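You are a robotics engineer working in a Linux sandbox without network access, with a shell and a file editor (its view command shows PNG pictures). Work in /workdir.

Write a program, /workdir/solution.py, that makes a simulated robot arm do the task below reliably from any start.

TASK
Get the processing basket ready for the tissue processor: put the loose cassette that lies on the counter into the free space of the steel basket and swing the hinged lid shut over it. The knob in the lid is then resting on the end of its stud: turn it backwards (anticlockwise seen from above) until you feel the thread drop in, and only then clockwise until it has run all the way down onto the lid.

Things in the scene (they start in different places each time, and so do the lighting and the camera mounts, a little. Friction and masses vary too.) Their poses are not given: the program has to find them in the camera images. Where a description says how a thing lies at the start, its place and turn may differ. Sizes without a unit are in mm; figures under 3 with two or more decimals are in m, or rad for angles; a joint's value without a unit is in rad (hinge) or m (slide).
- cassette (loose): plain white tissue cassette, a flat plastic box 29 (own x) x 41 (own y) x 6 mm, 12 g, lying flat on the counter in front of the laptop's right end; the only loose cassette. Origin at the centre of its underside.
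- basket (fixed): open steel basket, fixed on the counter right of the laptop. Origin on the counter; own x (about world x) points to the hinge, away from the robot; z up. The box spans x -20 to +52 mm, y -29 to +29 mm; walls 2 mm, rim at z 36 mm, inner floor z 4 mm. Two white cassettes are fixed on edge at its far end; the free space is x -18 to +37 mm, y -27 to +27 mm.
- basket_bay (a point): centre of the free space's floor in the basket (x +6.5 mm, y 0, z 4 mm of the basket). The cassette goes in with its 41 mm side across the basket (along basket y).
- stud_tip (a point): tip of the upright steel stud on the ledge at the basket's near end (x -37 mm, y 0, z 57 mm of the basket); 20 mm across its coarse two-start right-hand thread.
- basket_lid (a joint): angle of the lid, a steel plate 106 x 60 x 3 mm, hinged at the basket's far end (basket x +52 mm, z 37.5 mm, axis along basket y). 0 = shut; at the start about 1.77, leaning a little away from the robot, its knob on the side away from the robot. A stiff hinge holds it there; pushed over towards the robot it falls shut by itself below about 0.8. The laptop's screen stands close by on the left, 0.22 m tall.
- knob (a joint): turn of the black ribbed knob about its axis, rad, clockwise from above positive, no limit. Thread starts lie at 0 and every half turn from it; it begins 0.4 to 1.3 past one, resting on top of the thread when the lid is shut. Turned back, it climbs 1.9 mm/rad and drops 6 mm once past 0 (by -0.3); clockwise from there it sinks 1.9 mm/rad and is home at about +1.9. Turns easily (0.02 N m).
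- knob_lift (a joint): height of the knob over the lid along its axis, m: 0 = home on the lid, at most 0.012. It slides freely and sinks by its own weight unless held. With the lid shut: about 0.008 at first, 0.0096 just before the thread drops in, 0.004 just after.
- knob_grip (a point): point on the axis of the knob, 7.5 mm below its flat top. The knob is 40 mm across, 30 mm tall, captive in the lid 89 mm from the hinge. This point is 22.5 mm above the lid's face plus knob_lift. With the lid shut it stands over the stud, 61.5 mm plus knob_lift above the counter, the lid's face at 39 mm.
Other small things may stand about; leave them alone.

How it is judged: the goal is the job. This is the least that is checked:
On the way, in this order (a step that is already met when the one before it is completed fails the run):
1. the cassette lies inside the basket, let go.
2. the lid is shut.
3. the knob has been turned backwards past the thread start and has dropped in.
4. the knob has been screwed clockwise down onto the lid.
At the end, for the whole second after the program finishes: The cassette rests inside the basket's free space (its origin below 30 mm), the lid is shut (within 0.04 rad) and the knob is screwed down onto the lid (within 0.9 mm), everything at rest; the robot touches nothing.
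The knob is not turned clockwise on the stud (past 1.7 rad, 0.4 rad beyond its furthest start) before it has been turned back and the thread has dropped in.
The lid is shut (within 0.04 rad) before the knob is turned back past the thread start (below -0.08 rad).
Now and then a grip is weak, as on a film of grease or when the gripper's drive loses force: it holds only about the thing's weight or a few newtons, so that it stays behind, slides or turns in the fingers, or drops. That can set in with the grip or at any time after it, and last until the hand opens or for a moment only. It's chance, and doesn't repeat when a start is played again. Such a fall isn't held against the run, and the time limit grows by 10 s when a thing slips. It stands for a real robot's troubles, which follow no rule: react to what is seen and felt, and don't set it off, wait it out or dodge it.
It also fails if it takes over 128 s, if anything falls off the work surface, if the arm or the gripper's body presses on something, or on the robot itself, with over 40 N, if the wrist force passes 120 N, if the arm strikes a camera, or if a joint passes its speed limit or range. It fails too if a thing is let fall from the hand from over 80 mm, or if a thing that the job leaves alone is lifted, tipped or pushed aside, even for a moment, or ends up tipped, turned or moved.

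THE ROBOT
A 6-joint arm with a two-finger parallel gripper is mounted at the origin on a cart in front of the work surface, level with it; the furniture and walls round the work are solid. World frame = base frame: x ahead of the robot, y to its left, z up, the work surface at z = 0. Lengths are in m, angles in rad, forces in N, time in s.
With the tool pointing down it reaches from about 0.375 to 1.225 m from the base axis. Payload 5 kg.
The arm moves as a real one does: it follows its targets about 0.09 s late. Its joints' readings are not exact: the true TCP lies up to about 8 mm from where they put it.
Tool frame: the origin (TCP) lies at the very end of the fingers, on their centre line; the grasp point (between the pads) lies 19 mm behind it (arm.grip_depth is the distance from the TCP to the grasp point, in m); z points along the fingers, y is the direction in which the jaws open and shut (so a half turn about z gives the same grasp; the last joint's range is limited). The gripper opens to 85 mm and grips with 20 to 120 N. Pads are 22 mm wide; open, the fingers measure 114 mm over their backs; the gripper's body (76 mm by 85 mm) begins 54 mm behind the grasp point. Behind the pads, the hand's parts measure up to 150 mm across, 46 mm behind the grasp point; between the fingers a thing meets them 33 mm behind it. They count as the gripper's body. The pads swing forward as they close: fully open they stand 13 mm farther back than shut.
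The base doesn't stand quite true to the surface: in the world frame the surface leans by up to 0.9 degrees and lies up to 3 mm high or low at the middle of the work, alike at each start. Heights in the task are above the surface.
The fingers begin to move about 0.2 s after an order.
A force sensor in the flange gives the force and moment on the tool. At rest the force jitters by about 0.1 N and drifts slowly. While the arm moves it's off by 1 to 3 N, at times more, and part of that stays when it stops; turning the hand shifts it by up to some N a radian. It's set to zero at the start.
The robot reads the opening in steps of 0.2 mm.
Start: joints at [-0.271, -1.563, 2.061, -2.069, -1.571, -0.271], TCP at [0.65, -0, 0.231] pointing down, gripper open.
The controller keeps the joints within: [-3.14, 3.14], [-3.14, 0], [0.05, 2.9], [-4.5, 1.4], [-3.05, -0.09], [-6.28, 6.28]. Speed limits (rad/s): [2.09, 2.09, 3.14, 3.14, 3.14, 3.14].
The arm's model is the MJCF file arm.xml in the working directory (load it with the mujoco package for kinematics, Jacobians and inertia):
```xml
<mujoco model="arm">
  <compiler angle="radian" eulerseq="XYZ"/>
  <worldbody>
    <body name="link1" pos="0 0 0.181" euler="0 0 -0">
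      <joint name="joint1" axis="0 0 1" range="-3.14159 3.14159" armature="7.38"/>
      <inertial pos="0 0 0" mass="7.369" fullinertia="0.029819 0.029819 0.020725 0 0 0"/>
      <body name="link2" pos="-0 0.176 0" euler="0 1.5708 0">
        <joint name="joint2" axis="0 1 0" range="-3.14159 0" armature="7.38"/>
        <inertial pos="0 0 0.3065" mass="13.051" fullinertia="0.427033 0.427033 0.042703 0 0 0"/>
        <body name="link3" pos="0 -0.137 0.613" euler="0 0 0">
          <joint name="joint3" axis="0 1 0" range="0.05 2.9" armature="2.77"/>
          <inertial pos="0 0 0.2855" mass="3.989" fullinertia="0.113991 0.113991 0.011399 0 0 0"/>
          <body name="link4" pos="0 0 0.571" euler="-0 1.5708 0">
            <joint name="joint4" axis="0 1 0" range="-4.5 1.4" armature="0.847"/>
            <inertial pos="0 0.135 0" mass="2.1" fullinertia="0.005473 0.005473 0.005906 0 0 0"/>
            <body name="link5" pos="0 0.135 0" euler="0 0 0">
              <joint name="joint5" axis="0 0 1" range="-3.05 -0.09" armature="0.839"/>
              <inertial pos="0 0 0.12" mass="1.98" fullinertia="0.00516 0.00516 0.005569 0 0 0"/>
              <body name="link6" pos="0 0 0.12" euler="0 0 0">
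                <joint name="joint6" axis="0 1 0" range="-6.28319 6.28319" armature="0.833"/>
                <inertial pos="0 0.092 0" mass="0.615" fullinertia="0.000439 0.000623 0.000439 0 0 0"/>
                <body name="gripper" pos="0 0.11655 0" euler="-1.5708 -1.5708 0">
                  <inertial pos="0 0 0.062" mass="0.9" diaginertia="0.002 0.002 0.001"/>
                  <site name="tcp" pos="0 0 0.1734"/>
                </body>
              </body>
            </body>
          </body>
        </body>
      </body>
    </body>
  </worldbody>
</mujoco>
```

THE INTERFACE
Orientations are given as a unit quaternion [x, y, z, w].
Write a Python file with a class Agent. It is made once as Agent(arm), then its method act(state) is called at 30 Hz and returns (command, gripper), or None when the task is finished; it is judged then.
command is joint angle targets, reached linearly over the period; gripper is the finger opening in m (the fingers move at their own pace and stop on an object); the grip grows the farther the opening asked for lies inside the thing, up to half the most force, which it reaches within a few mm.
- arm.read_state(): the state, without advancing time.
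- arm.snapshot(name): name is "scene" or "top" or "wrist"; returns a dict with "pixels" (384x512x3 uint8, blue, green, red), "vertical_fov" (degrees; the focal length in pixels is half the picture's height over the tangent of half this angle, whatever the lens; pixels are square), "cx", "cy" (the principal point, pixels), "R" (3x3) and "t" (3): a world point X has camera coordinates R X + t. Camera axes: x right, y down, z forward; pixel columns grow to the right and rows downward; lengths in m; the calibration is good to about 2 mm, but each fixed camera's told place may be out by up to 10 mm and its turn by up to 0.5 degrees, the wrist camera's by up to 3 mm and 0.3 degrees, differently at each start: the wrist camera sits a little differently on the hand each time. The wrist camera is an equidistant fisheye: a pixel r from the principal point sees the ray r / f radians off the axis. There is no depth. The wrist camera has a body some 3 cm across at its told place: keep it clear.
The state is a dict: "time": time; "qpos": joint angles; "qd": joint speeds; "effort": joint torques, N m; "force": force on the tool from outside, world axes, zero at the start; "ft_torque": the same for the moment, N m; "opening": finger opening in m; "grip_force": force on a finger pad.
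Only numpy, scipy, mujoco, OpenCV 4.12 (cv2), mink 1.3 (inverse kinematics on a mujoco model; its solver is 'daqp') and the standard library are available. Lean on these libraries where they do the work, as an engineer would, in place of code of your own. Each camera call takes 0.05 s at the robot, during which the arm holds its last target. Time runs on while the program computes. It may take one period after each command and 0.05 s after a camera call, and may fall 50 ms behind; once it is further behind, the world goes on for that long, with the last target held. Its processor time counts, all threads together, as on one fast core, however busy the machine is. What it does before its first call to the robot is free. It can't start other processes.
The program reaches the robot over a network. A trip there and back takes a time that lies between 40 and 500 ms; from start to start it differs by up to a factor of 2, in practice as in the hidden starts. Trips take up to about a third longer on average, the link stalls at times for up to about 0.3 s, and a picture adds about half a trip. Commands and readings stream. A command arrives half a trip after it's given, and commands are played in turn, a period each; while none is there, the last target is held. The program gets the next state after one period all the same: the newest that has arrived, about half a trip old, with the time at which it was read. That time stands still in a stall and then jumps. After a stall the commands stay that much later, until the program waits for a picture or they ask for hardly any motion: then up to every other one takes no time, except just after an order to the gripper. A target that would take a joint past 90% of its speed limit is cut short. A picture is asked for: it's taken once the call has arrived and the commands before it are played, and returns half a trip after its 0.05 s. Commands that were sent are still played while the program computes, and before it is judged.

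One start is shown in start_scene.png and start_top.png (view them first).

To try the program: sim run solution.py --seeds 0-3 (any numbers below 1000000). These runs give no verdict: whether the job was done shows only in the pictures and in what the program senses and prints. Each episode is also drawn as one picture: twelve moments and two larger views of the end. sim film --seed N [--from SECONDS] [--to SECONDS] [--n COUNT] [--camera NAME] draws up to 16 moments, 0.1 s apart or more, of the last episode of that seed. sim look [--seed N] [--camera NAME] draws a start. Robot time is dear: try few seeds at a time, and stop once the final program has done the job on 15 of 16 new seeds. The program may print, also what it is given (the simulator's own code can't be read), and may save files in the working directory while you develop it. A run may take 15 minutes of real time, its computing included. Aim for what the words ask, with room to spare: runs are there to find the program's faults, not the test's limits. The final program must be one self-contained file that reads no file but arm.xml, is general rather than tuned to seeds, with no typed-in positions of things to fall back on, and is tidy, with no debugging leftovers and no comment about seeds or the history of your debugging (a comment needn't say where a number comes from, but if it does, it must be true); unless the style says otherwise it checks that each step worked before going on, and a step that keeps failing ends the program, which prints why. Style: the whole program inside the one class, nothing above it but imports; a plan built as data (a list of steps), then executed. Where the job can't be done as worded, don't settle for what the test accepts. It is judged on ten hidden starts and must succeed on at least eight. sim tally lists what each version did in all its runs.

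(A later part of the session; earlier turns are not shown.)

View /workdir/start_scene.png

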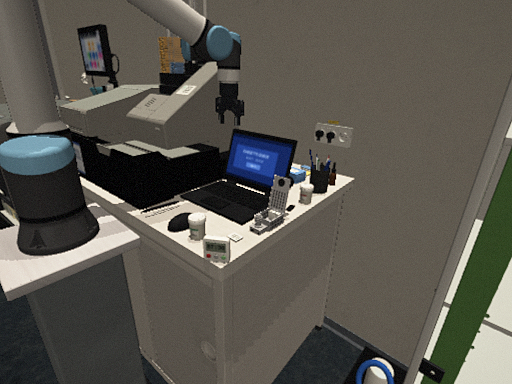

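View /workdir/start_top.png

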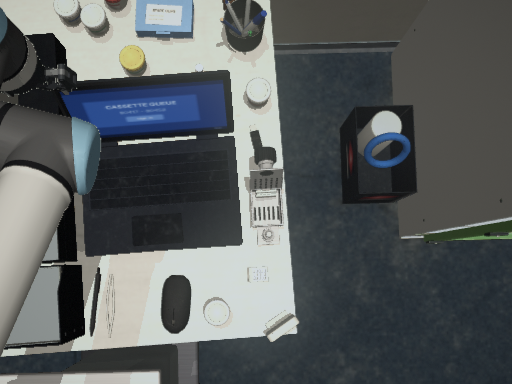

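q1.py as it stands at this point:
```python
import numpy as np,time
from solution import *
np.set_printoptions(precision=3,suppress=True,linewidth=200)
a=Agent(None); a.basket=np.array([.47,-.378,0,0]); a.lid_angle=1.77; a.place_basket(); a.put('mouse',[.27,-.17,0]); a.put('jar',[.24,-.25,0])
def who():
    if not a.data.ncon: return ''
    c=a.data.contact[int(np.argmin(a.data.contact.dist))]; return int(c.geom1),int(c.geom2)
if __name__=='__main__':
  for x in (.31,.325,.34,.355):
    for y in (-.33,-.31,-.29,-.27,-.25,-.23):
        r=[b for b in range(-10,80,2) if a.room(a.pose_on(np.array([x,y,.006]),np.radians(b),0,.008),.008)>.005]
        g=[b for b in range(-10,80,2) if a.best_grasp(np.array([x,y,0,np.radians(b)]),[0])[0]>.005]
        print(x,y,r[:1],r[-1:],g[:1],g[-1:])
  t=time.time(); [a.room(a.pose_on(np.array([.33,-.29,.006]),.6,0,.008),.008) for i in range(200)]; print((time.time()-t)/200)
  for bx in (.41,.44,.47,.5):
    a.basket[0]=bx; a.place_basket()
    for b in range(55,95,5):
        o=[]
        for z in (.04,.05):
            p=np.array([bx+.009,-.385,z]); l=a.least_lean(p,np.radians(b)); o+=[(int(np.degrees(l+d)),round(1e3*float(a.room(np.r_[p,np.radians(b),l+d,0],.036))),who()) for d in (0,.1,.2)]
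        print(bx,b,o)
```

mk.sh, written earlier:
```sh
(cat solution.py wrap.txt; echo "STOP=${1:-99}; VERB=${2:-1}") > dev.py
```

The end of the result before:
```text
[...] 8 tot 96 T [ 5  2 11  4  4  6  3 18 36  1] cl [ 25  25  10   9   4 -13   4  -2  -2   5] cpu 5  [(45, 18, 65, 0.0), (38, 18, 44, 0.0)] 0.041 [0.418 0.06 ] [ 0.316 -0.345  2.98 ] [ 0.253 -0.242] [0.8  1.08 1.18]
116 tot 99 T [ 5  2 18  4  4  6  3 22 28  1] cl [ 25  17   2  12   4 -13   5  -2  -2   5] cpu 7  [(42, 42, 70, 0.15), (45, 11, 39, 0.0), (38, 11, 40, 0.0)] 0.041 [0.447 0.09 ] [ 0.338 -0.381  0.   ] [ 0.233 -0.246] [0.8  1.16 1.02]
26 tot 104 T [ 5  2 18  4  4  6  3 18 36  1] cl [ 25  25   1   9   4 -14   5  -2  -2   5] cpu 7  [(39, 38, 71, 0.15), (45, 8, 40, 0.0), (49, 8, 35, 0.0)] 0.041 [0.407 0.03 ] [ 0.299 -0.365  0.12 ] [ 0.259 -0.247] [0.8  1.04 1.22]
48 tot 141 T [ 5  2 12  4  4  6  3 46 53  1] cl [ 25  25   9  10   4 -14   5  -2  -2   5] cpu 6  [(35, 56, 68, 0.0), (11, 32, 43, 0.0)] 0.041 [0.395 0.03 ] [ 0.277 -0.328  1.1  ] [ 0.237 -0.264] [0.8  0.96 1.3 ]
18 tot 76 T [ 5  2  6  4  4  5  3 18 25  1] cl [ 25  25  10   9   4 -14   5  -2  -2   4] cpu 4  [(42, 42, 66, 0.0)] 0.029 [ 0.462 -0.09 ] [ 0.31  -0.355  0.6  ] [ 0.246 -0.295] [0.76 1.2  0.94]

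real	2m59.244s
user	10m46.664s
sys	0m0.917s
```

```bash
cd /workdir && cat > l5.py <<'E'
from q1 import *
import sys
L=np.load('lay.npy')
for i in eval(sys.argv[1]):
  l=L[i].copy(); l[2:16:4]=0; a.basket=l[:4]; a.place_basket(); a.put('jar',l[8:11]); a.put('mouse',l[12:15],Rotation.from_euler('z',l[15])); print(i,l[4:]); a.pinch=a.SIDES
  for y in np.arange(-.325,-.17,.018):
    o='%.3f'%y
    for x in (.31,.322,.334,.346,.358):
        sp=np.array([x,y,0]); c=min((a.cassette_room(np.r_[sp,t]),who()) for t in range(3))
        pr=[b for b in a.BEARINGS if a.room(a.pose_on(sp+(0,0,.006),b,0,.008),.008)>.005]
        pi=[b for b in a.BEARINGS if a.best_grasp(np.r_[sp,b],[0])[0]>.005]
        o+=' | %3.0f %-8s %2d %2d'%(c[0]*1e3,c[1],len(pr),len(pi))
    print(o)
E
for s in 86,10 105,108 25,31 54,94; do OMP_NUM_THREADS=1 python l5.py $s > b$s & done; wait; cat b[0-9]*; rm b[-0-9.]*
```

```text
105 [ 0.368 -0.378  0.     1.1    0.298 -0.297  0.     0.     0.287 -0.218  0.     0.     0.823  0.353]
-0.325 |  -6 (28, 30)  0  0 |  -6 (28, 30)  0  0 |  -6 (28, 30)  0  0 |   3 (28, 30)  6  0 |  12 (15, 30)  7  0
-0.307 |  -6 (28, 30)  0  0 |  -6 (28, 30)  0  0 |  -6 (28, 30)  0  0 |  -1 (28, 30)  1  0 |  11 (28, 30)  6  0
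-0.289 |  -6 (28, 30)  0  0 |  -6 (28, 30)  0  0 |  -6 (28, 30)  0  0 |  -2 (28, 30)  3  0 |  10 (28, 30)  9  0
-0.271 |  -6 (28, 30)  0  0 |  -6 (28, 30)  0  0 |  -6 (28, 30)  0  0 |   3 (28, 30)  9  0 |  10 (15, 30) 10  0
-0.253 |  -6 (29, 30)  0  0 |  -6 (29, 30)  0  0 |  -6 (29, 30)  0  0 |  -5 (29, 30)  0  0 |   3 (29, 30) 12  0
-0.235 |  -6 (29, 30)  0  0 |  -6 (29, 30)  0  0 |  -6 (29, 30)  0  0 |  -6 (29, 30)  0  0 |  -6 (29, 30)  0  0
-0.217 |  -6 (29, 30)  0  0 |  -6 (29, 30)  0  0 |  -6 (29, 30)  0  0 |  -6 (29, 30)  0  0 |  -6 (29, 30)  0  0
-0.199 |  -6 (29, 30)  0  0 |  -6 (29, 30)  0  0 |  -6 (29, 30)  0  0 |  -6 (29, 30)  0  0 |  -6 (29, 30)  0  0
-0.181 |  -6 (29, 30)  0  0 |  -6 (29, 30)  0  0 |  -6 (29, 30)  0  0 |  -3 (29, 30)  0  0 |   4 (29, 30) 19  0
108 [ 0.338 -0.294  0.     2.6    0.267 -0.291  0.     0.     0.287 -0.206  0.    -0.2    0.762  0.477]
-0.325 |   3 (28, 30)  4  0 |  13 (28, 30)  4  2 |  23 (28, 30)  5  0 |  24 (15, 30)  6  0 |  12 (15, 30)  7  0
-0.307 |  -5 (28, 30)  0  0 |   6 (28, 30)  5  2 |  18 (28, 30)  5  0 |  23 (15, 30)  7  0 |  11 (15, 30)  6  0
-0.289 |  -6 (28, 30)  0  0 |   6 (28, 30)  7  0 |  17 (28, 30)  7  1 |  23 (15, 30)  8  0 |  11 (15, 30)  9  0
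-0.271 |  -5 (28, 30)  0  0 |   6 (28, 30)  2  0 |  11 (29, 30)  9  0 |  17 (29, 30)  9  0 |  10 (15, 30) 10  0
-0.253 |  -6 (29, 30)  0  0 |  -6 (29, 30)  0  0 |  -4 (29, 30)  0  0 |   1 (29, 30)  3  0 |   7 (29, 30) 13  0
-0.235 |  -6 (29, 30)  0  0 |  -6 (29, 30)  0  0 |  -6 (29, 30)  0  0 |  -6 (29, 30)  0  0 |  -6 (29, 30)  0  0
-0.217 |  -6 (29, 30)  0  0 |  -6 (29, 30)  0  0 |  -6 (29, 30)  0  0 |  -6 (29, 30)  0  0 |  -6 (29, 30)  0  0
-0.199 |  -6 (29, 30)  0  0 |  -6 (29, 30)  0  0 |  -6 (29, 30)  0  0 |  -6 (29, 30)  0  0 |  -6 (29, 30)  0  0
-0.181 |  -6 (29, 30)  0  0 |  -6 (29, 30)  0  0 |  -6 (29, 30)  0  0 |  -6 (29, 30)  0  0 |   0 (29, 30)  1  0
25 [ 0.354 -0.371  0.     0.1    0.278 -0.281  0.     0.     0.299 -0.197  0.     0.     0.838  0.417]
-0.325 |   5 (28, 30)  2  0 |  11 (28, 30)  4  1 |  19 (28, 30)  5  0 |  24 (15, 30)  6  0 |  12 (15, 30)  7  0
-0.307 |  -6 (28, 30)  0  0 |  -1 (28, 30)  5  0 |  10 (28, 30)  5  0 |  21 (28, 30)  7  0 |  11 (15, 30)  6  0
-0.289 |  -6 (28, 30)  0  0 |  -4 (28, 30)  0  2 |   8 (28, 30)  7  4 |  20 (28, 30)  8  0 |  11 (15, 30)  9  0
-0.271 |  -6 (28, 30)  0  0 |  -6 (28, 30)  1  0 |   6 (28, 30)  9  0 |  18 (28, 30)  9  0 |  10 (15, 30) 10  0
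-0.253 |  -6 (28, 30)  0  0 |  -1 (29, 30)  0  0 |   3 (29, 30)  2  0 |   8 (29, 30) 12  0 |   9 (15, 30) 13  0
-0.235 |  -6 (29, 30)  0  0 |  -6 (29, 30)  0  0 |  -6 (29, 30)  0  0 |  -6 (29, 30)  0  0 |  -2 (29, 30)  0  0
-0.217 |  -6 (29, 30)  0  0 |  -6 (29, 30)  0  0 |  -6 (29, 30)  0  0 |  -6 (29, 30)  0  0 |  -6 (29, 30)  0  0
-0.199 |  -6 (29, 30)  0  0 |  -6 (29, 30)  0  0 |  -6 (29, 30)  0  0 |  -6 (29, 30)  0  0 |  -6 (29, 30)  0  0
-0.181 |  -6 (29, 30)  0  0 |  -6 (29, 30)  0  0 |  -6 (29, 30)  0  0 |  -6 (29, 30)  0  0 |  -6 (29, 30)  0  0
31 [ 0.293 -0.352  0.     3.     0.286 -0.267  0.     0.     0.293 -0.188  0.     0.     0.825  0.422]
-0.325 |  13 (28, 30)  2  0 |  19 (28, 30)  4  0 |  24 (28, 30)  5  0 |  24 (15, 30)  6  0 |  12 (15, 30)  7  0
-0.307 |  -1 (28, 30)  0  0 |   3 (28, 30)  3  0 |  11 (28, 30)  5  0 |  20 (28, 30)  7  0 |  11 (15, 30)  6  0
-0.289 |  -6 (28, 30)  0  0 |  -6 (28, 30)  0  0 |   1 (28, 30)  7  0 |  12 (28, 30)  8  0 |  11 (15, 30)  9  0
-0.271 |  -6 (28, 30)  0  0 |  -6 (28, 30)  0  0 |   1 (28, 30)  1  5 |  12 (28, 30)  9  0 |  10 (15, 30) 10  0
-0.253 |  -6 (28, 30)  0  0 |  -6 (28, 30)  0  0 |  -2 (28, 30)  6  0 |  10 (28, 30) 12  0 |   9 (15, 30) 13  0
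-0.235 |  -6 (28, 30)  0  0 |  -6 (29, 30)  0  0 |  -3 (29, 30)  0  0 |   4 (29, 30)  7  0 |   8 (15, 30) 15  0
-0.217 |  -6 (29, 30)  0  0 |  -6 (29, 30)  0  0 |  -6 (29, 30)  0  0 |  -6 (29, 30)  0  0 |  -6 (29, 30)  0  0
-0.199 |  -6 (29, 30)  0  0 |  -6 (29, 30)  0  0 |  -6 (29, 30)  0  0 |  -6 (29, 30)  0  0 |  -6 (29, 30)  0  0
-0.181 |  -6 (29, 30)  0  0 |  -6 (29, 30)  0  0 |  -6 (29, 30)  0  0 |  -6 (29, 30)  0  0 |  -6 (29, 30)  0  0
54 [ 0.344 -0.362  0.     1.65   0.297 -0.277  0.     0.     0.278 -0.182  0.     0.     0.817  0.353]
-0.325 |  -1 (28, 30)  0  0 |   6 (28, 30)  0  0 |  10 (28, 30)  4  0 |  17 (28, 30)  6  0 |  12 (15, 30)  7  0
-0.307 |  -6 (28, 30)  0  0 |  -6 (28, 30)  0  0 |  -4 (28, 30)  0  0 |   5 (28, 30)  7  0 |  11 (15, 30)  6  0
-0.289 |  -6 (28, 30)  0  0 |  -6 (28, 30)  0  0 |  -6 (28, 30)  0  0 |   0 (28, 30)  3  0 |  11 (15, 30)  9  0
-0.271 |  -6 (28, 30)  0  0 |  -6 (28, 30)  0  0 |  -6 (28, 30)  0  4 |  -1 (28, 30)  3  0 |  10 (15, 30) 10  0
-0.253 |  -6 (28, 30)  0  0 |  -6 (28, 30)  0  0 |  -6 (28, 30)  0  7 |   3 (28, 30) 12  0 |   9 (15, 30) 13  0
-0.235 |  -6 (28, 30)  0  0 |  -0 (28, 30)  1  0 |   5 (28, 30) 14  0 |  13 (28, 30) 15  0 |   8 (15, 30) 15  0
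-0.217 |  -6 (29, 30)  0  0 |  -6 (29, 30)  0  0 |  -6 (29, 30)  0  0 |   1 (29, 30)  9  0 |   7 (15, 30) 19  0
-0.199 |  -6 (29, 30)  0  0 |  -6 (29, 30)  0  0 |  -6 (29, 30)  0  0 |  -6 (29, 30)  0  0 |  -0 (29, 30)  1  0
-0.181 |  -6 (29, 30)  0  0 |  -6 (29, 30)  0  0 |  -6 (29, 30)  0  0 |  -6 (29, 30)  0  2 |  -0 (29, 30)  0  0
94 [ 0.334 -0.316  0.     0.2    0.293 -0.258  0.     0.     0.284 -0.176  0.     0.     0.798  0.682]
-0.325 |  18 (28, 30)  1  0 |  23 (28, 30)  3  0 |  25           5  0 |  24 (15, 30)  6  0 |  12 (15, 30)  7  0
-0.307 |   2 (28, 30)  0  0 |   9 (28, 30)  2  0 |  13 (28, 30)  5  0 |  20 (28, 30)  7  0 |  11 (15, 30)  6  0
-0.289 |  -6 (28, 30)  0  0 |  -6 (28, 30)  0  0 |  -1 (28, 30)  4  0 |   9 (28, 30)  8  0 |  11 (15, 30)  9  0
-0.271 |  -6 (28, 30)  0  0 |  -6 (28, 30)  0  0 |  -6 (28, 30)  0  1 |   4 (28, 30)  9  0 |  10 (15, 30) 10  0
-0.253 |  -6 (28, 30)  0  0 |  -6 (28, 30)  0  2 |  -6 (28, 30)  0  7 |   3 (28, 30) 12  0 |   9 (15, 30) 13  0
-0.235 |  -6 (28, 30)  0  0 |  -6 (28, 30)  0  0 |  -5 (28, 30)  0  1 |   6 (28, 30) 15  0 |   8 (15, 30) 15  0
-0.217 |  -6 (28, 30)  0  0 |  -6 (29, 30)  0  0 |  -2 (29, 30)  0  0 |   2 (29, 30) 10  0 |   7 (15, 30) 19  0
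-0.199 |  -6 (29, 30)  0  0 |  -6 (29, 30)  0  0 |  -6 (29, 30)  0  0 |  -6 (29, 30)  0  0 |  -4 (29, 30)  0  0
-0.181 |  -6 (29, 30)  0  0 |  -6 (29, 30)  0  0 |  -6 (29, 30)  0  0 |  -6 (29, 30)  0  0 |  -6 (29, 30)  0  0
86 [ 0.308 -0.334  0.     2.1    0.    -1.     0.     0.     0.293 -0.212  0.     0.2    0.548  0.457]
-0.325 |  25           4  1 |  25           4  2 |  25           5  0 |  24 (15, 30)  6  0 |  12 (15, 30)  7  0
-0.307 |  25           4  0 |  25           5  3 |  25           5  0 |  23 (15, 30)  7  0 |  11 (15, 30)  6  0
-0.289 |  20 (29, 30)  4  0 |  24 (29, 30)  7  1 |  25           7  2 |  23 (15, 30)  8  0 |  11 (15, 30)  9  0
-0.271 |   3 (29, 30)  0  0 |   7 (29, 30)  4  0 |  12 (29, 30)  9  0 |  19 (29, 30)  9  0 |  10 (15, 30) 10  0
-0.253 |  -6 (29, 30)  0  0 |  -6 (29, 30)  0  0 |  -3 (29, 30)  0  0 |   2 (29, 30)  5  0 |   9 (29, 30) 13  0
-0.235 |  -6 (29, 30)  0  0 |  -6 (29, 30)  0  0 |  -6 (29, 30)  0  0 |  -6 (29, 30)  0  0 |  -6 (29, 30)  0  0
-0.217 |  -6 (29, 30)  0  0 |  -6 (29, 30)  0  0 |  -6 (29, 30)  0  0 |  -6 (29, 30)  0  0 |  -6 (29, 30)  0  0
-0.199 |  -6 (29, 30)  0  0 |  -6 (29, 30)  0  0 |  -6 (29, 30)  0  0 |  -6 (29, 30)  0  0 |  -6 (29, 30)  0  0
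-0.181 |  -6 (29, 30)  0  0 |  -6 (29, 30)  0  0 |  -6 (29, 30)  0  0 |  -6 (29, 30)  0  0 |  -6 (29, 30)  0  0
10 [ 0.316 -0.317  0.     2.2    0.371 -0.383  0.     0.     0.296 -0.221  0.    -0.2    0.759  0.375]
-0.325 |  25           0  0 |  25           4  0 |  20 (28, 30)  5  0 |  14 (28, 30)  6  0 |   8 (28, 30)  7  0
-0.307 |  25           0  0 |  25           4  0 |  25           5  0 |  23 (15, 30)  7  0 |  11 (15, 30)  6  0
-0.289 |   8 (29, 30)  0  0 |   9 (29, 30)  0  0 |  11 (29, 30)  6  0 |  15 (29, 30)  8  0 |  11 (15, 30)  9  0
-0.271 |  -6 (29, 30)  0  0 |  -6 (29, 30)  0  0 |  -6 (29, 30)  0  0 |  -0 (29, 30)  0  0 |   5 (29, 30)  7  0
-0.253 |  -6 (29, 30)  0  0 |  -6 (29, 30)  0  0 |  -6 (29, 30)  0  0 |  -6 (29, 30)  0  0 |  -6 (29, 30)  0  0
-0.235 |  -6 (29, 30)  0  0 |  -6 (29, 30)  0  0 |  -6 (29, 30)  0  0 |  -6 (29, 30)  0  0 |  -6 (29, 30)  0  0
-0.217 |  -6 (29, 30)  0  0 |  -6 (29, 30)  0  0 |  -6 (29, 30)  0  0 |  -6 (29, 30)  0  0 |  -6 (29, 30)  0  0
-0.199 |  -6 (29, 30)  0  0 |  -6 (29, 30)  0  0 |  -6 (29, 30)  0  0 |  -6 (29, 30)  0  0 |  -6 (29, 30)  0  0
-0.181 |  -6 (29, 30)  0  0 |  -6 (29, 30)  0  0 |  -6 (29, 30)  0  0 |  -0 (29, 30)  0  0 |   6 (15, 30) 19  0
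```

```bash
cd /workdir && cat > l6.py <<'E'
from q1 import *
for bx in (.39,.41,.45):
  a.basket=np.array([bx,-.378,0,.03]); a.place_basket(0); a.knob=a.from_basket((-37,0,77)); print(bx)
  for lean in np.arange(.94,1.45,.08):
    o='%.2f'%lean
    for b in np.arange(.5,1.35,.08):
        p=a.knob_pose(b,lean,.006); p[:3]-=a.attitude(p).apply((0,0,.004)); r=a.room(p,.05); o+=' %3.0f%-7s'%(r*1e3,'%d,%d'%who() if 0 else ':%d,%d'%who()) if r>-.029 else ' '*11
    print(o)
E
python l6.py
cat > e6.txt <<'E'

_W=Agent
class Agent(_W):
    def __init__(s,arm):
        super().__init__(arm); s.plan=s.plan[:2]+[dict(name='probe',do=s.probe,tries=1)]
    def probe(s):
        s.opening=.03
        for pt,b,lean in (((.335,-.345),.86,1.2),((.335,-.345),.86,1.36)):
            p=s.pose_on(np.r_[pt,s.basket[2]],b,.15,.03,lean)
            z=next(z for z in np.arange(.003,.05,.001) if s.room(p+z*s.UP,.03)>.004)
            yield from s.travel(p+z*s.UP,(0,0,.015)); yield from s.settle(); yield from s.hold(.3); f=s.state['force'][2]
            while z>-.004 and abs(s.state['force'][2]-f)<2 and s.state['grip_force']<.3:
                z-=.001/30; yield s.step_to(p+z*s.UP)
            s.clearance(s.state['qpos'],.03)
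            s.say('tip z',s.tool_frame(s.state['qpos'])[0][2]-p[2],s.state['grip_force'],sorted((round(float(c.dist*1e3),1),int(c.geom1),int(c.geom2)) for c in s.data.contact)[:6])
            yield from s.move(s.pose+.02*s.UP,margin=None)
E
bash mk.sh; cat dev.py e6.txt > e6.py; python -c "
import numpy as np;L=np.load('lay.npy');print(L[99,:10].round(3))"; sim run e6.py --seeds 99
```

```text
0.39
0.94                                                                                                                         
1.02                                                                                                                         
1.10                                                                                                                         
1.18                                                                                                                         
1.26                                               5:27,8     5:27,12    3:2,18                                              
1.34                       -29:2,18    -3:3,16     5:27,12    5:27,8    -1:2,18   -14:2,15                                   
1.42                       -27:3,16   -14:3,16     1:3,16     5:27,8    -3:2,18                                              
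0.41
0.94                                                                                                                         
1.02                                                                                                                         
1.10                                                                                                                         
1.18                                    3:3,16     5:27,8     5:27,12    5:27,8     1:2,18                                   
1.26                       -24:3,16   -11:3,16     4:3,16     5:27,8     5:2,18    -3:2,18    -6:2,18   -29:2,18             
1.34                                  -22:3,16    -7:3,16     5:27,8     1:2,18    -5:2,18                                   
1.42                                             -18:3,16    -1:3,16    -2:2,18                                    -28:2,15  
0.45
0.94                                                          5:27,12  -29:27,12                                             
1.02                       -17:3,16    -5:3,16     5:27,12    5:27,12    5:27,12    5:27,12    5:27,12    5:27,12            
1.10 -28:27,12                        -21:3,16    -7:3,16     5:27,8     5:27,12    5:27,8     4:2,18     0:2,18    -1:2,18  
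1.18                                             -21:3,16    -5:3,16     5:27,8     4:2,18    -1:2,18    -4:2,18    -5:2,18  
1.26                                                        -17:3,16     1:3,16    -0:2,18    -5:2,18   -16:2,15             
1.34                                                        -29:3,16   -11:3,16    -4:2,18   -24:2,15                        
1.42                                                                   -21:3,16   -11:2,15                                   
[ 0.469 -0.367  0.007  0.09   0.339 -0.265  0.     1.85   0.231 -0.259]
seed 99: stopped at 7.80 s: the program stopped with an error, or used up its computing time (7.8 s, 0.57 s of it while the program computed)
  peaks (forces smoothed over 0.04 s; joint_speed as a share of its limit): {'wrist_N': 1.86, 'joint_speed': 0.47}
  printed:
    Traceback (most recent call last):
      File "/workdir/e6.py", line 1056, in probe
        z=next(z for z in np.arange(.003,.05,.001) if s.room(p+z*s.UP,.03)>.004)
    StopIteration
    
    The above exception was the direct cause of the following exception:
    
    Traceback (most recent call last):
      File "/workdir/e6.py", line 1023, in act
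        r=super().act(st)
      File "/workdir/e6.py", line 95, in act
        return next(self.commands, None)
      File "/workdir/e6.py", line 107, in execute
        yield from step["do"]()
    RuntimeError: generator raised StopIteration
    data/R9222075108_4146
    0.0 == survey the counter cpu 0.5
    0.5 scan [0] [ 0.4639 -0.3595  0.004   0.1   ] 0.91
    5.2 refine [1, 2] [-0.     -0.0024  0.0016] 0.39
    5.2 scan [1] [ 0.4689 -0.3705  0.004   0.06  ] 0.96
    5.2 refine [1] [ 0.4692 -0.3783  0.0032  0.0746  1.7734] 0.38
    5.2 refine [1, 2] [ 0.3929 -0.3282] 0.60
    5.2 scan [0, 2] [ 0.2259 -0.2612  0.0602  0.    ] 0.60
    5.2 scan [0] [ 0.2959 -0.1862  0.0182 -0.2   ] 0.97
    5.2 == find the cassette cpu 1.1
    6.0 scan [3] [ 0.3369 -0.2642  0.0092  1.9   ] 0.79
    7.6 scan [4] [ 0.3376 -0.2641  0.0092  1.9   ] 0.75
seed 99 drawn, picture: /workdir/pics/film_29_99.png
1 run
```

```bash
cd /workdir && python - <<'E'
from q1 import *
a.put('jar',[.226,-.261,0]);a.put('mouse',[.296,-.186,0])
for pt,b,lean in (((.32,-.362),.88,1.3),((.315,-.366),.87,1.37)):
    p=a.pose_on(np.r_[pt,0],b,.15,.03,lean); print(p,[(round(a.room(p+z*a.UP,.03)*1e3),who()) for z in np.arange(0,.03,.005)])
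E
sed -i 's/(((.335,-.345),.86,1.2),((.335,-.345),.86,1.36))/(((.345,-.31),.6,.9),((.32,-.362),.88,1.3),((.315,-.366),.86,1.37))/; s/>.004)/>.003)/; s/z>-.004/z>-.005/' e6.txt; cat dev.py e6.txt > e6.py;  sim run e6.py --seeds 99 | grep -v -e scan -e refine
```

```text
[ 0.301 -0.352  0.014  0.88   1.3    0.15 ] [(-16, (2, 17)), (-16, (2, 17)), (-16, (2, 17)), (-16, (2, 17)), (-16, (2, 17)), (-16, (2, 17))]
[ 0.297 -0.355  0.014  0.87   1.37   0.15 ] [(-17, (3, 15)), (-13, (2, 17)), (-13, (2, 17)), (-13, (2, 17)), (-13, (2, 17)), (-13, (2, 17))]
seed 99: stopped at 15.45 s: the program stopped with an error, or used up its computing time (15.45 s, 0.82 s of it while the program computed)
  peaks (forces smoothed over 0.04 s; joint_speed as a share of its limit): {'wrist_N': 5.17, 'joint_speed': 0.47}
  printed:
    Traceback (most recent call last):
      File "/workdir/e6.py", line 1056, in probe
        z=next(z for z in np.arange(.003,.05,.001) if s.room(p+z*s.UP,.03)>.003)
    StopIteration
    
    The above exception was the direct cause of the following exception:
    
    Traceback (most recent call last):
      File "/workdir/e6.py", line 1023, in act
        r=super().act(st)
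      File "/workdir/e6.py", line 95, in act
        return next(self.commands, None)
      File "/workdir/e6.py", line 107, in execute
        yield from step["do"]()
    RuntimeError: generator raised StopIteration
    data/R9222110665_9373
    0.0 == survey the counter cpu 0.6
    5.2 == find the cassette cpu 1.2
    14.8 tip z -0.0017244573512761492 0.37827328545972705 [(3.2, 10, 15), (4.5, 13, 15), (10.7, 11, 15), (20.8, 6, 29), (20.8, 6, 29), (20.8, 6, 29)]
seed 99 drawn, picture: /workdir/pics/film_30_99.png
1 run
```

```bash
cd /workdir && python - <<'E'
from q1 import *
a.put('jar',[.226,-.261,0]);a.put('mouse',[.296,-.186,0]); a.put('cell',[-.001,-.003,0])
for pt in ((.31,-.365),(.315,-.37),(.32,-.375),(.315,-.375),(.32,-.38)):
  for b in (.84,.87,.9):
    p=a.pose_on(np.r_[pt,0],b,.15,.03); print(pt,p,[(round(a.room(p+z*a.UP,.03)*1e3),who()) for z in np.arange(0,.03,.008)])
E
```

```text
(0.31, -0.365) [ 0.292 -0.353  0.014  0.84   1.391  0.15 ] [(-20, (3, 15)), (-12, (3, 15)), (-6, (2, 18)), (-6, (2, 18))]
(0.31, -0.365) [ 0.292 -0.354  0.014  0.87   1.4    0.15 ] [(-22, (3, 15)), (-18, (2, 17)), (-18, (2, 17)), (-18, (2, 17))]
(0.31, -0.365) [ 0.292 -0.354  0.014  0.9    1.414  0.15 ] [(-28, (2, 17)), (-29, (2, 17)), (-29, (2, 17)), (-29, (2, 17))]
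(0.315, -0.37) [ 0.297 -0.358  0.014  0.84   1.408  0.15 ] [(-23, (3, 15)), (-15, (3, 15)), (-7, (3, 15)), (0, (2, 18))]
(0.315, -0.37) [ 0.297 -0.358  0.014  0.87   1.417  0.15 ] [(-25, (3, 15)), (-17, (3, 15)), (-10, (2, 18)), (-10, (2, 18))]
(0.315, -0.37) [ 0.297 -0.359  0.014  0.9    1.432  0.15 ] [(-28, (2, 18)), (-22, (2, 17)), (-22, (2, 17)), (-22, (2, 17))]
(0.32, -0.375) [ 0.303 -0.363  0.014  0.84   1.426  0.15 ] [(-26, (3, 15)), (-18, (3, 15)), (-10, (3, 15)), (-2, (3, 15))]
(0.32, -0.375) [ 0.302 -0.363  0.014  0.87   1.435  0.15 ] [(-28, (3, 15)), (-20, (3, 15)), (-12, (3, 15)), (-5, (2, 18))]
(0.32, -0.375) [ 0.302 -0.364  0.014  0.9    1.449  0.15 ] [(-29, (2, 18)), (-23, (3, 15)), (-15, (2, 17)), (-15, (2, 17))]
(0.315, -0.375) [ 0.298 -0.362  0.014  0.84   1.458  0.15 ] [(-1000, (2, 17)), (-1000, (2, 17)), (-1000, (2, 17)), (-1000, (2, 17))]
(0.315, -0.375) [ 0.298 -0.363  0.014  0.87   1.481  0.15 ] [(-1000, (2, 17)), (-1000, (2, 17)), (-1000, (2, 17)), (-1000, (2, 17))]
(0.315, -0.375) [ 0.297 -0.364  0.014  0.9    1.44   0.15 ] [(-37, (2, 17)), (-36, (2, 17)), (-35, (2, 17)), (-34, (2, 17))]
(0.32, -0.38) [ 0.303 -0.368  0.014  0.84   1.454  0.15 ] [(-1000, (2, 17)), (-1000, (2, 17)), (-1000, (2, 17)), (-1000, (2, 17))]
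(0.32, -0.38) [ 0.303 -0.368  0.014  0.87   1.455  0.15 ] [(-1000, (2, 17)), (-1000, (2, 17)), (-1000, (2, 17)), (-1000, (2, 17))]
(0.32, -0.38) [ 0.302 -0.368  0.014  0.9    1.462  0.15 ] [(-1000, (2, 17)), (-1000, (2, 17)), (-1000, (2, 17)), (-1000, (2, 17))]
```

```bash
cd /workdir && python - <<'E'
from q1 import *
a.put('jar',[.226,-.261,0]);a.put('mouse',[.296,-.186,0]); a.put('cell',[-.001,-.003,0])
for pt,b in (((.322,-.36),.85),((.322,-.366),.85)):
    p=a.pose_on(np.r_[pt,0],b,.15,.03); print(pt,p,[(round(a.room(p+z*a.UP,.03)*1e3),who()) for z in np.arange(0,.04,.008)])
E
```

```text
(0.322, -0.36) [ 0.303 -0.35   0.013  0.85   1.253  0.15 ] [(-11, (2, 18)), (-11, (2, 18)), (-11, (2, 18)), (-11, (2, 18)), (-9, (2, 17))]
(0.322, -0.366) [ 0.303 -0.355  0.014  0.85   1.307  0.15 ] [(-8, (2, 18)), (-8, (2, 18)), (-8, (2, 18)), (-8, (2, 18)), (-8, (2, 18))]
```

```bash
cd /workdir && python - <<'E'
from q1 import *
a.put('jar',[.226,-.261,0]);a.put('mouse',[.296,-.186,0]); a.put('cell',[-.001,-.003,0])
for pt,b in product(((.322,-.36),(.322,-.366),(.33,-.372)),(.76,.79,.82,.85,.88)):
    p=a.pose_on(np.r_[pt,0],b,.15,.03); print(pt,p,a.solve(p,a.WORK_POSTURE),[(round(a.room(p+z*a.UP,.03)*1e3),who()) for z in np.arange(0,.04,.012)])
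E
```

```text
(0.322, -0.36) [ 0.304 -0.348  0.013  0.76   1.256  0.15 ] [-0.64  -1.077  2.469 -2.482 -2.785  1.929] [(-2, (10, 15)), (9, (10, 15)), (20, (10, 15)), (21, (2, 17))]
(0.322, -0.36) [ 0.304 -0.349  0.013  0.79   1.252  0.15 ] [-0.64  -1.063  2.49  -2.595 -2.794  1.846] [(-2, (10, 15)), (5, (2, 18)), (10, (2, 17)), (10, (2, 17))]
(0.322, -0.36) [ 0.303 -0.349  0.013  0.82   1.251  0.15 ] [-0.639 -1.044  2.509 -2.711 -2.803  1.764] [(-4, (2, 18)), (-4, (2, 18)), (-2, (2, 18)), (0, (2, 17))]
(0.322, -0.36) [ 0.303 -0.35   0.013  0.85   1.253  0.15 ] [-0.638 -1.019  2.526 -2.831 -2.814  1.68 ] [(-11, (2, 18)), (-11, (2, 18)), (-11, (2, 18)), (-9, (2, 17))]
(0.322, -0.36) [ 0.303 -0.35   0.013  0.88   1.258  0.15 ] [-0.637 -0.989  2.54  -2.958 -2.824  1.593] [(-17, (2, 17)), (-17, (2, 17)), (-17, (2, 17)), (-17, (2, 17))]
(0.322, -0.366) [ 0.304 -0.354  0.014  0.76   1.31   0.15 ] [-0.639 -1.058  2.451 -2.396 -2.83   2.011] [(-8, (4, 15)), (4, (4, 15)), (16, (4, 15)), (25, '')]
(0.322, -0.366) [ 0.304 -0.354  0.014  0.79   1.305  0.15 ] [-0.639 -1.043  2.474 -2.523 -2.841  1.919] [(-8, (4, 15)), (4, (4, 15)), (13, (2, 18)), (17, (2, 17))]
(0.322, -0.366) [ 0.304 -0.355  0.014  0.82   1.304  0.15 ] [-0.638 -1.022  2.495 -2.654 -2.853  1.826] [(-8, (4, 15)), (0, (2, 18)), (1, (2, 18)), (5, (2, 18))]
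(0.322, -0.366) [ 0.303 -0.355  0.014  0.85   1.307  0.15 ] [-0.637 -0.994  2.513 -2.791 -2.865  1.731] [(-8, (2, 18)), (-8, (2, 18)), (-8, (2, 18)), (-7, (2, 18))]
(0.322, -0.366) [ 0.303 -0.356  0.014  0.88   1.313  0.15 ] [-0.636 -0.959  2.528 -2.936 -2.878  1.632] [(-14, (2, 18)), (-14, (2, 18)), (-14, (2, 18)), (-14, (2, 18))]
(0.33, -0.372) [ 0.312 -0.36   0.014  0.76   1.311  0.15 ] [-0.639 -1.053  2.432 -2.379 -2.831  2.014] [(-9, (4, 15)), (3, (4, 15)), (15, (4, 15)), (25, '')]
(0.33, -0.372) [ 0.312 -0.36   0.014  0.79   1.306  0.15 ] [-0.639 -1.039  2.456 -2.506 -2.842  1.921] [(-8, (4, 15)), (4, (4, 15)), (16, (4, 15)), (25, (2, 18))]
(0.33, -0.372) [ 0.312 -0.361  0.014  0.82   1.305  0.15 ] [-0.638 -1.019  2.477 -2.637 -2.854  1.828] [(-8, (4, 15)), (4, (4, 15)), (7, (2, 18)), (10, (2, 18))]
(0.33, -0.372) [ 0.311 -0.361  0.014  0.85   1.308  0.15 ] [-0.637 -0.992  2.495 -2.774 -2.866  1.732] [(-8, (4, 15)), (-2, (2, 18)), (-2, (2, 18)), (-1, (2, 18))]
(0.33, -0.372) [ 0.311 -0.362  0.014  0.88   1.314  0.15 ] [-0.636 -0.958  2.511 -2.919 -2.879  1.632] [(-9, (2, 18)), (-9, (2, 18)), (-9, (2, 18)), (-9, (2, 18))]
```

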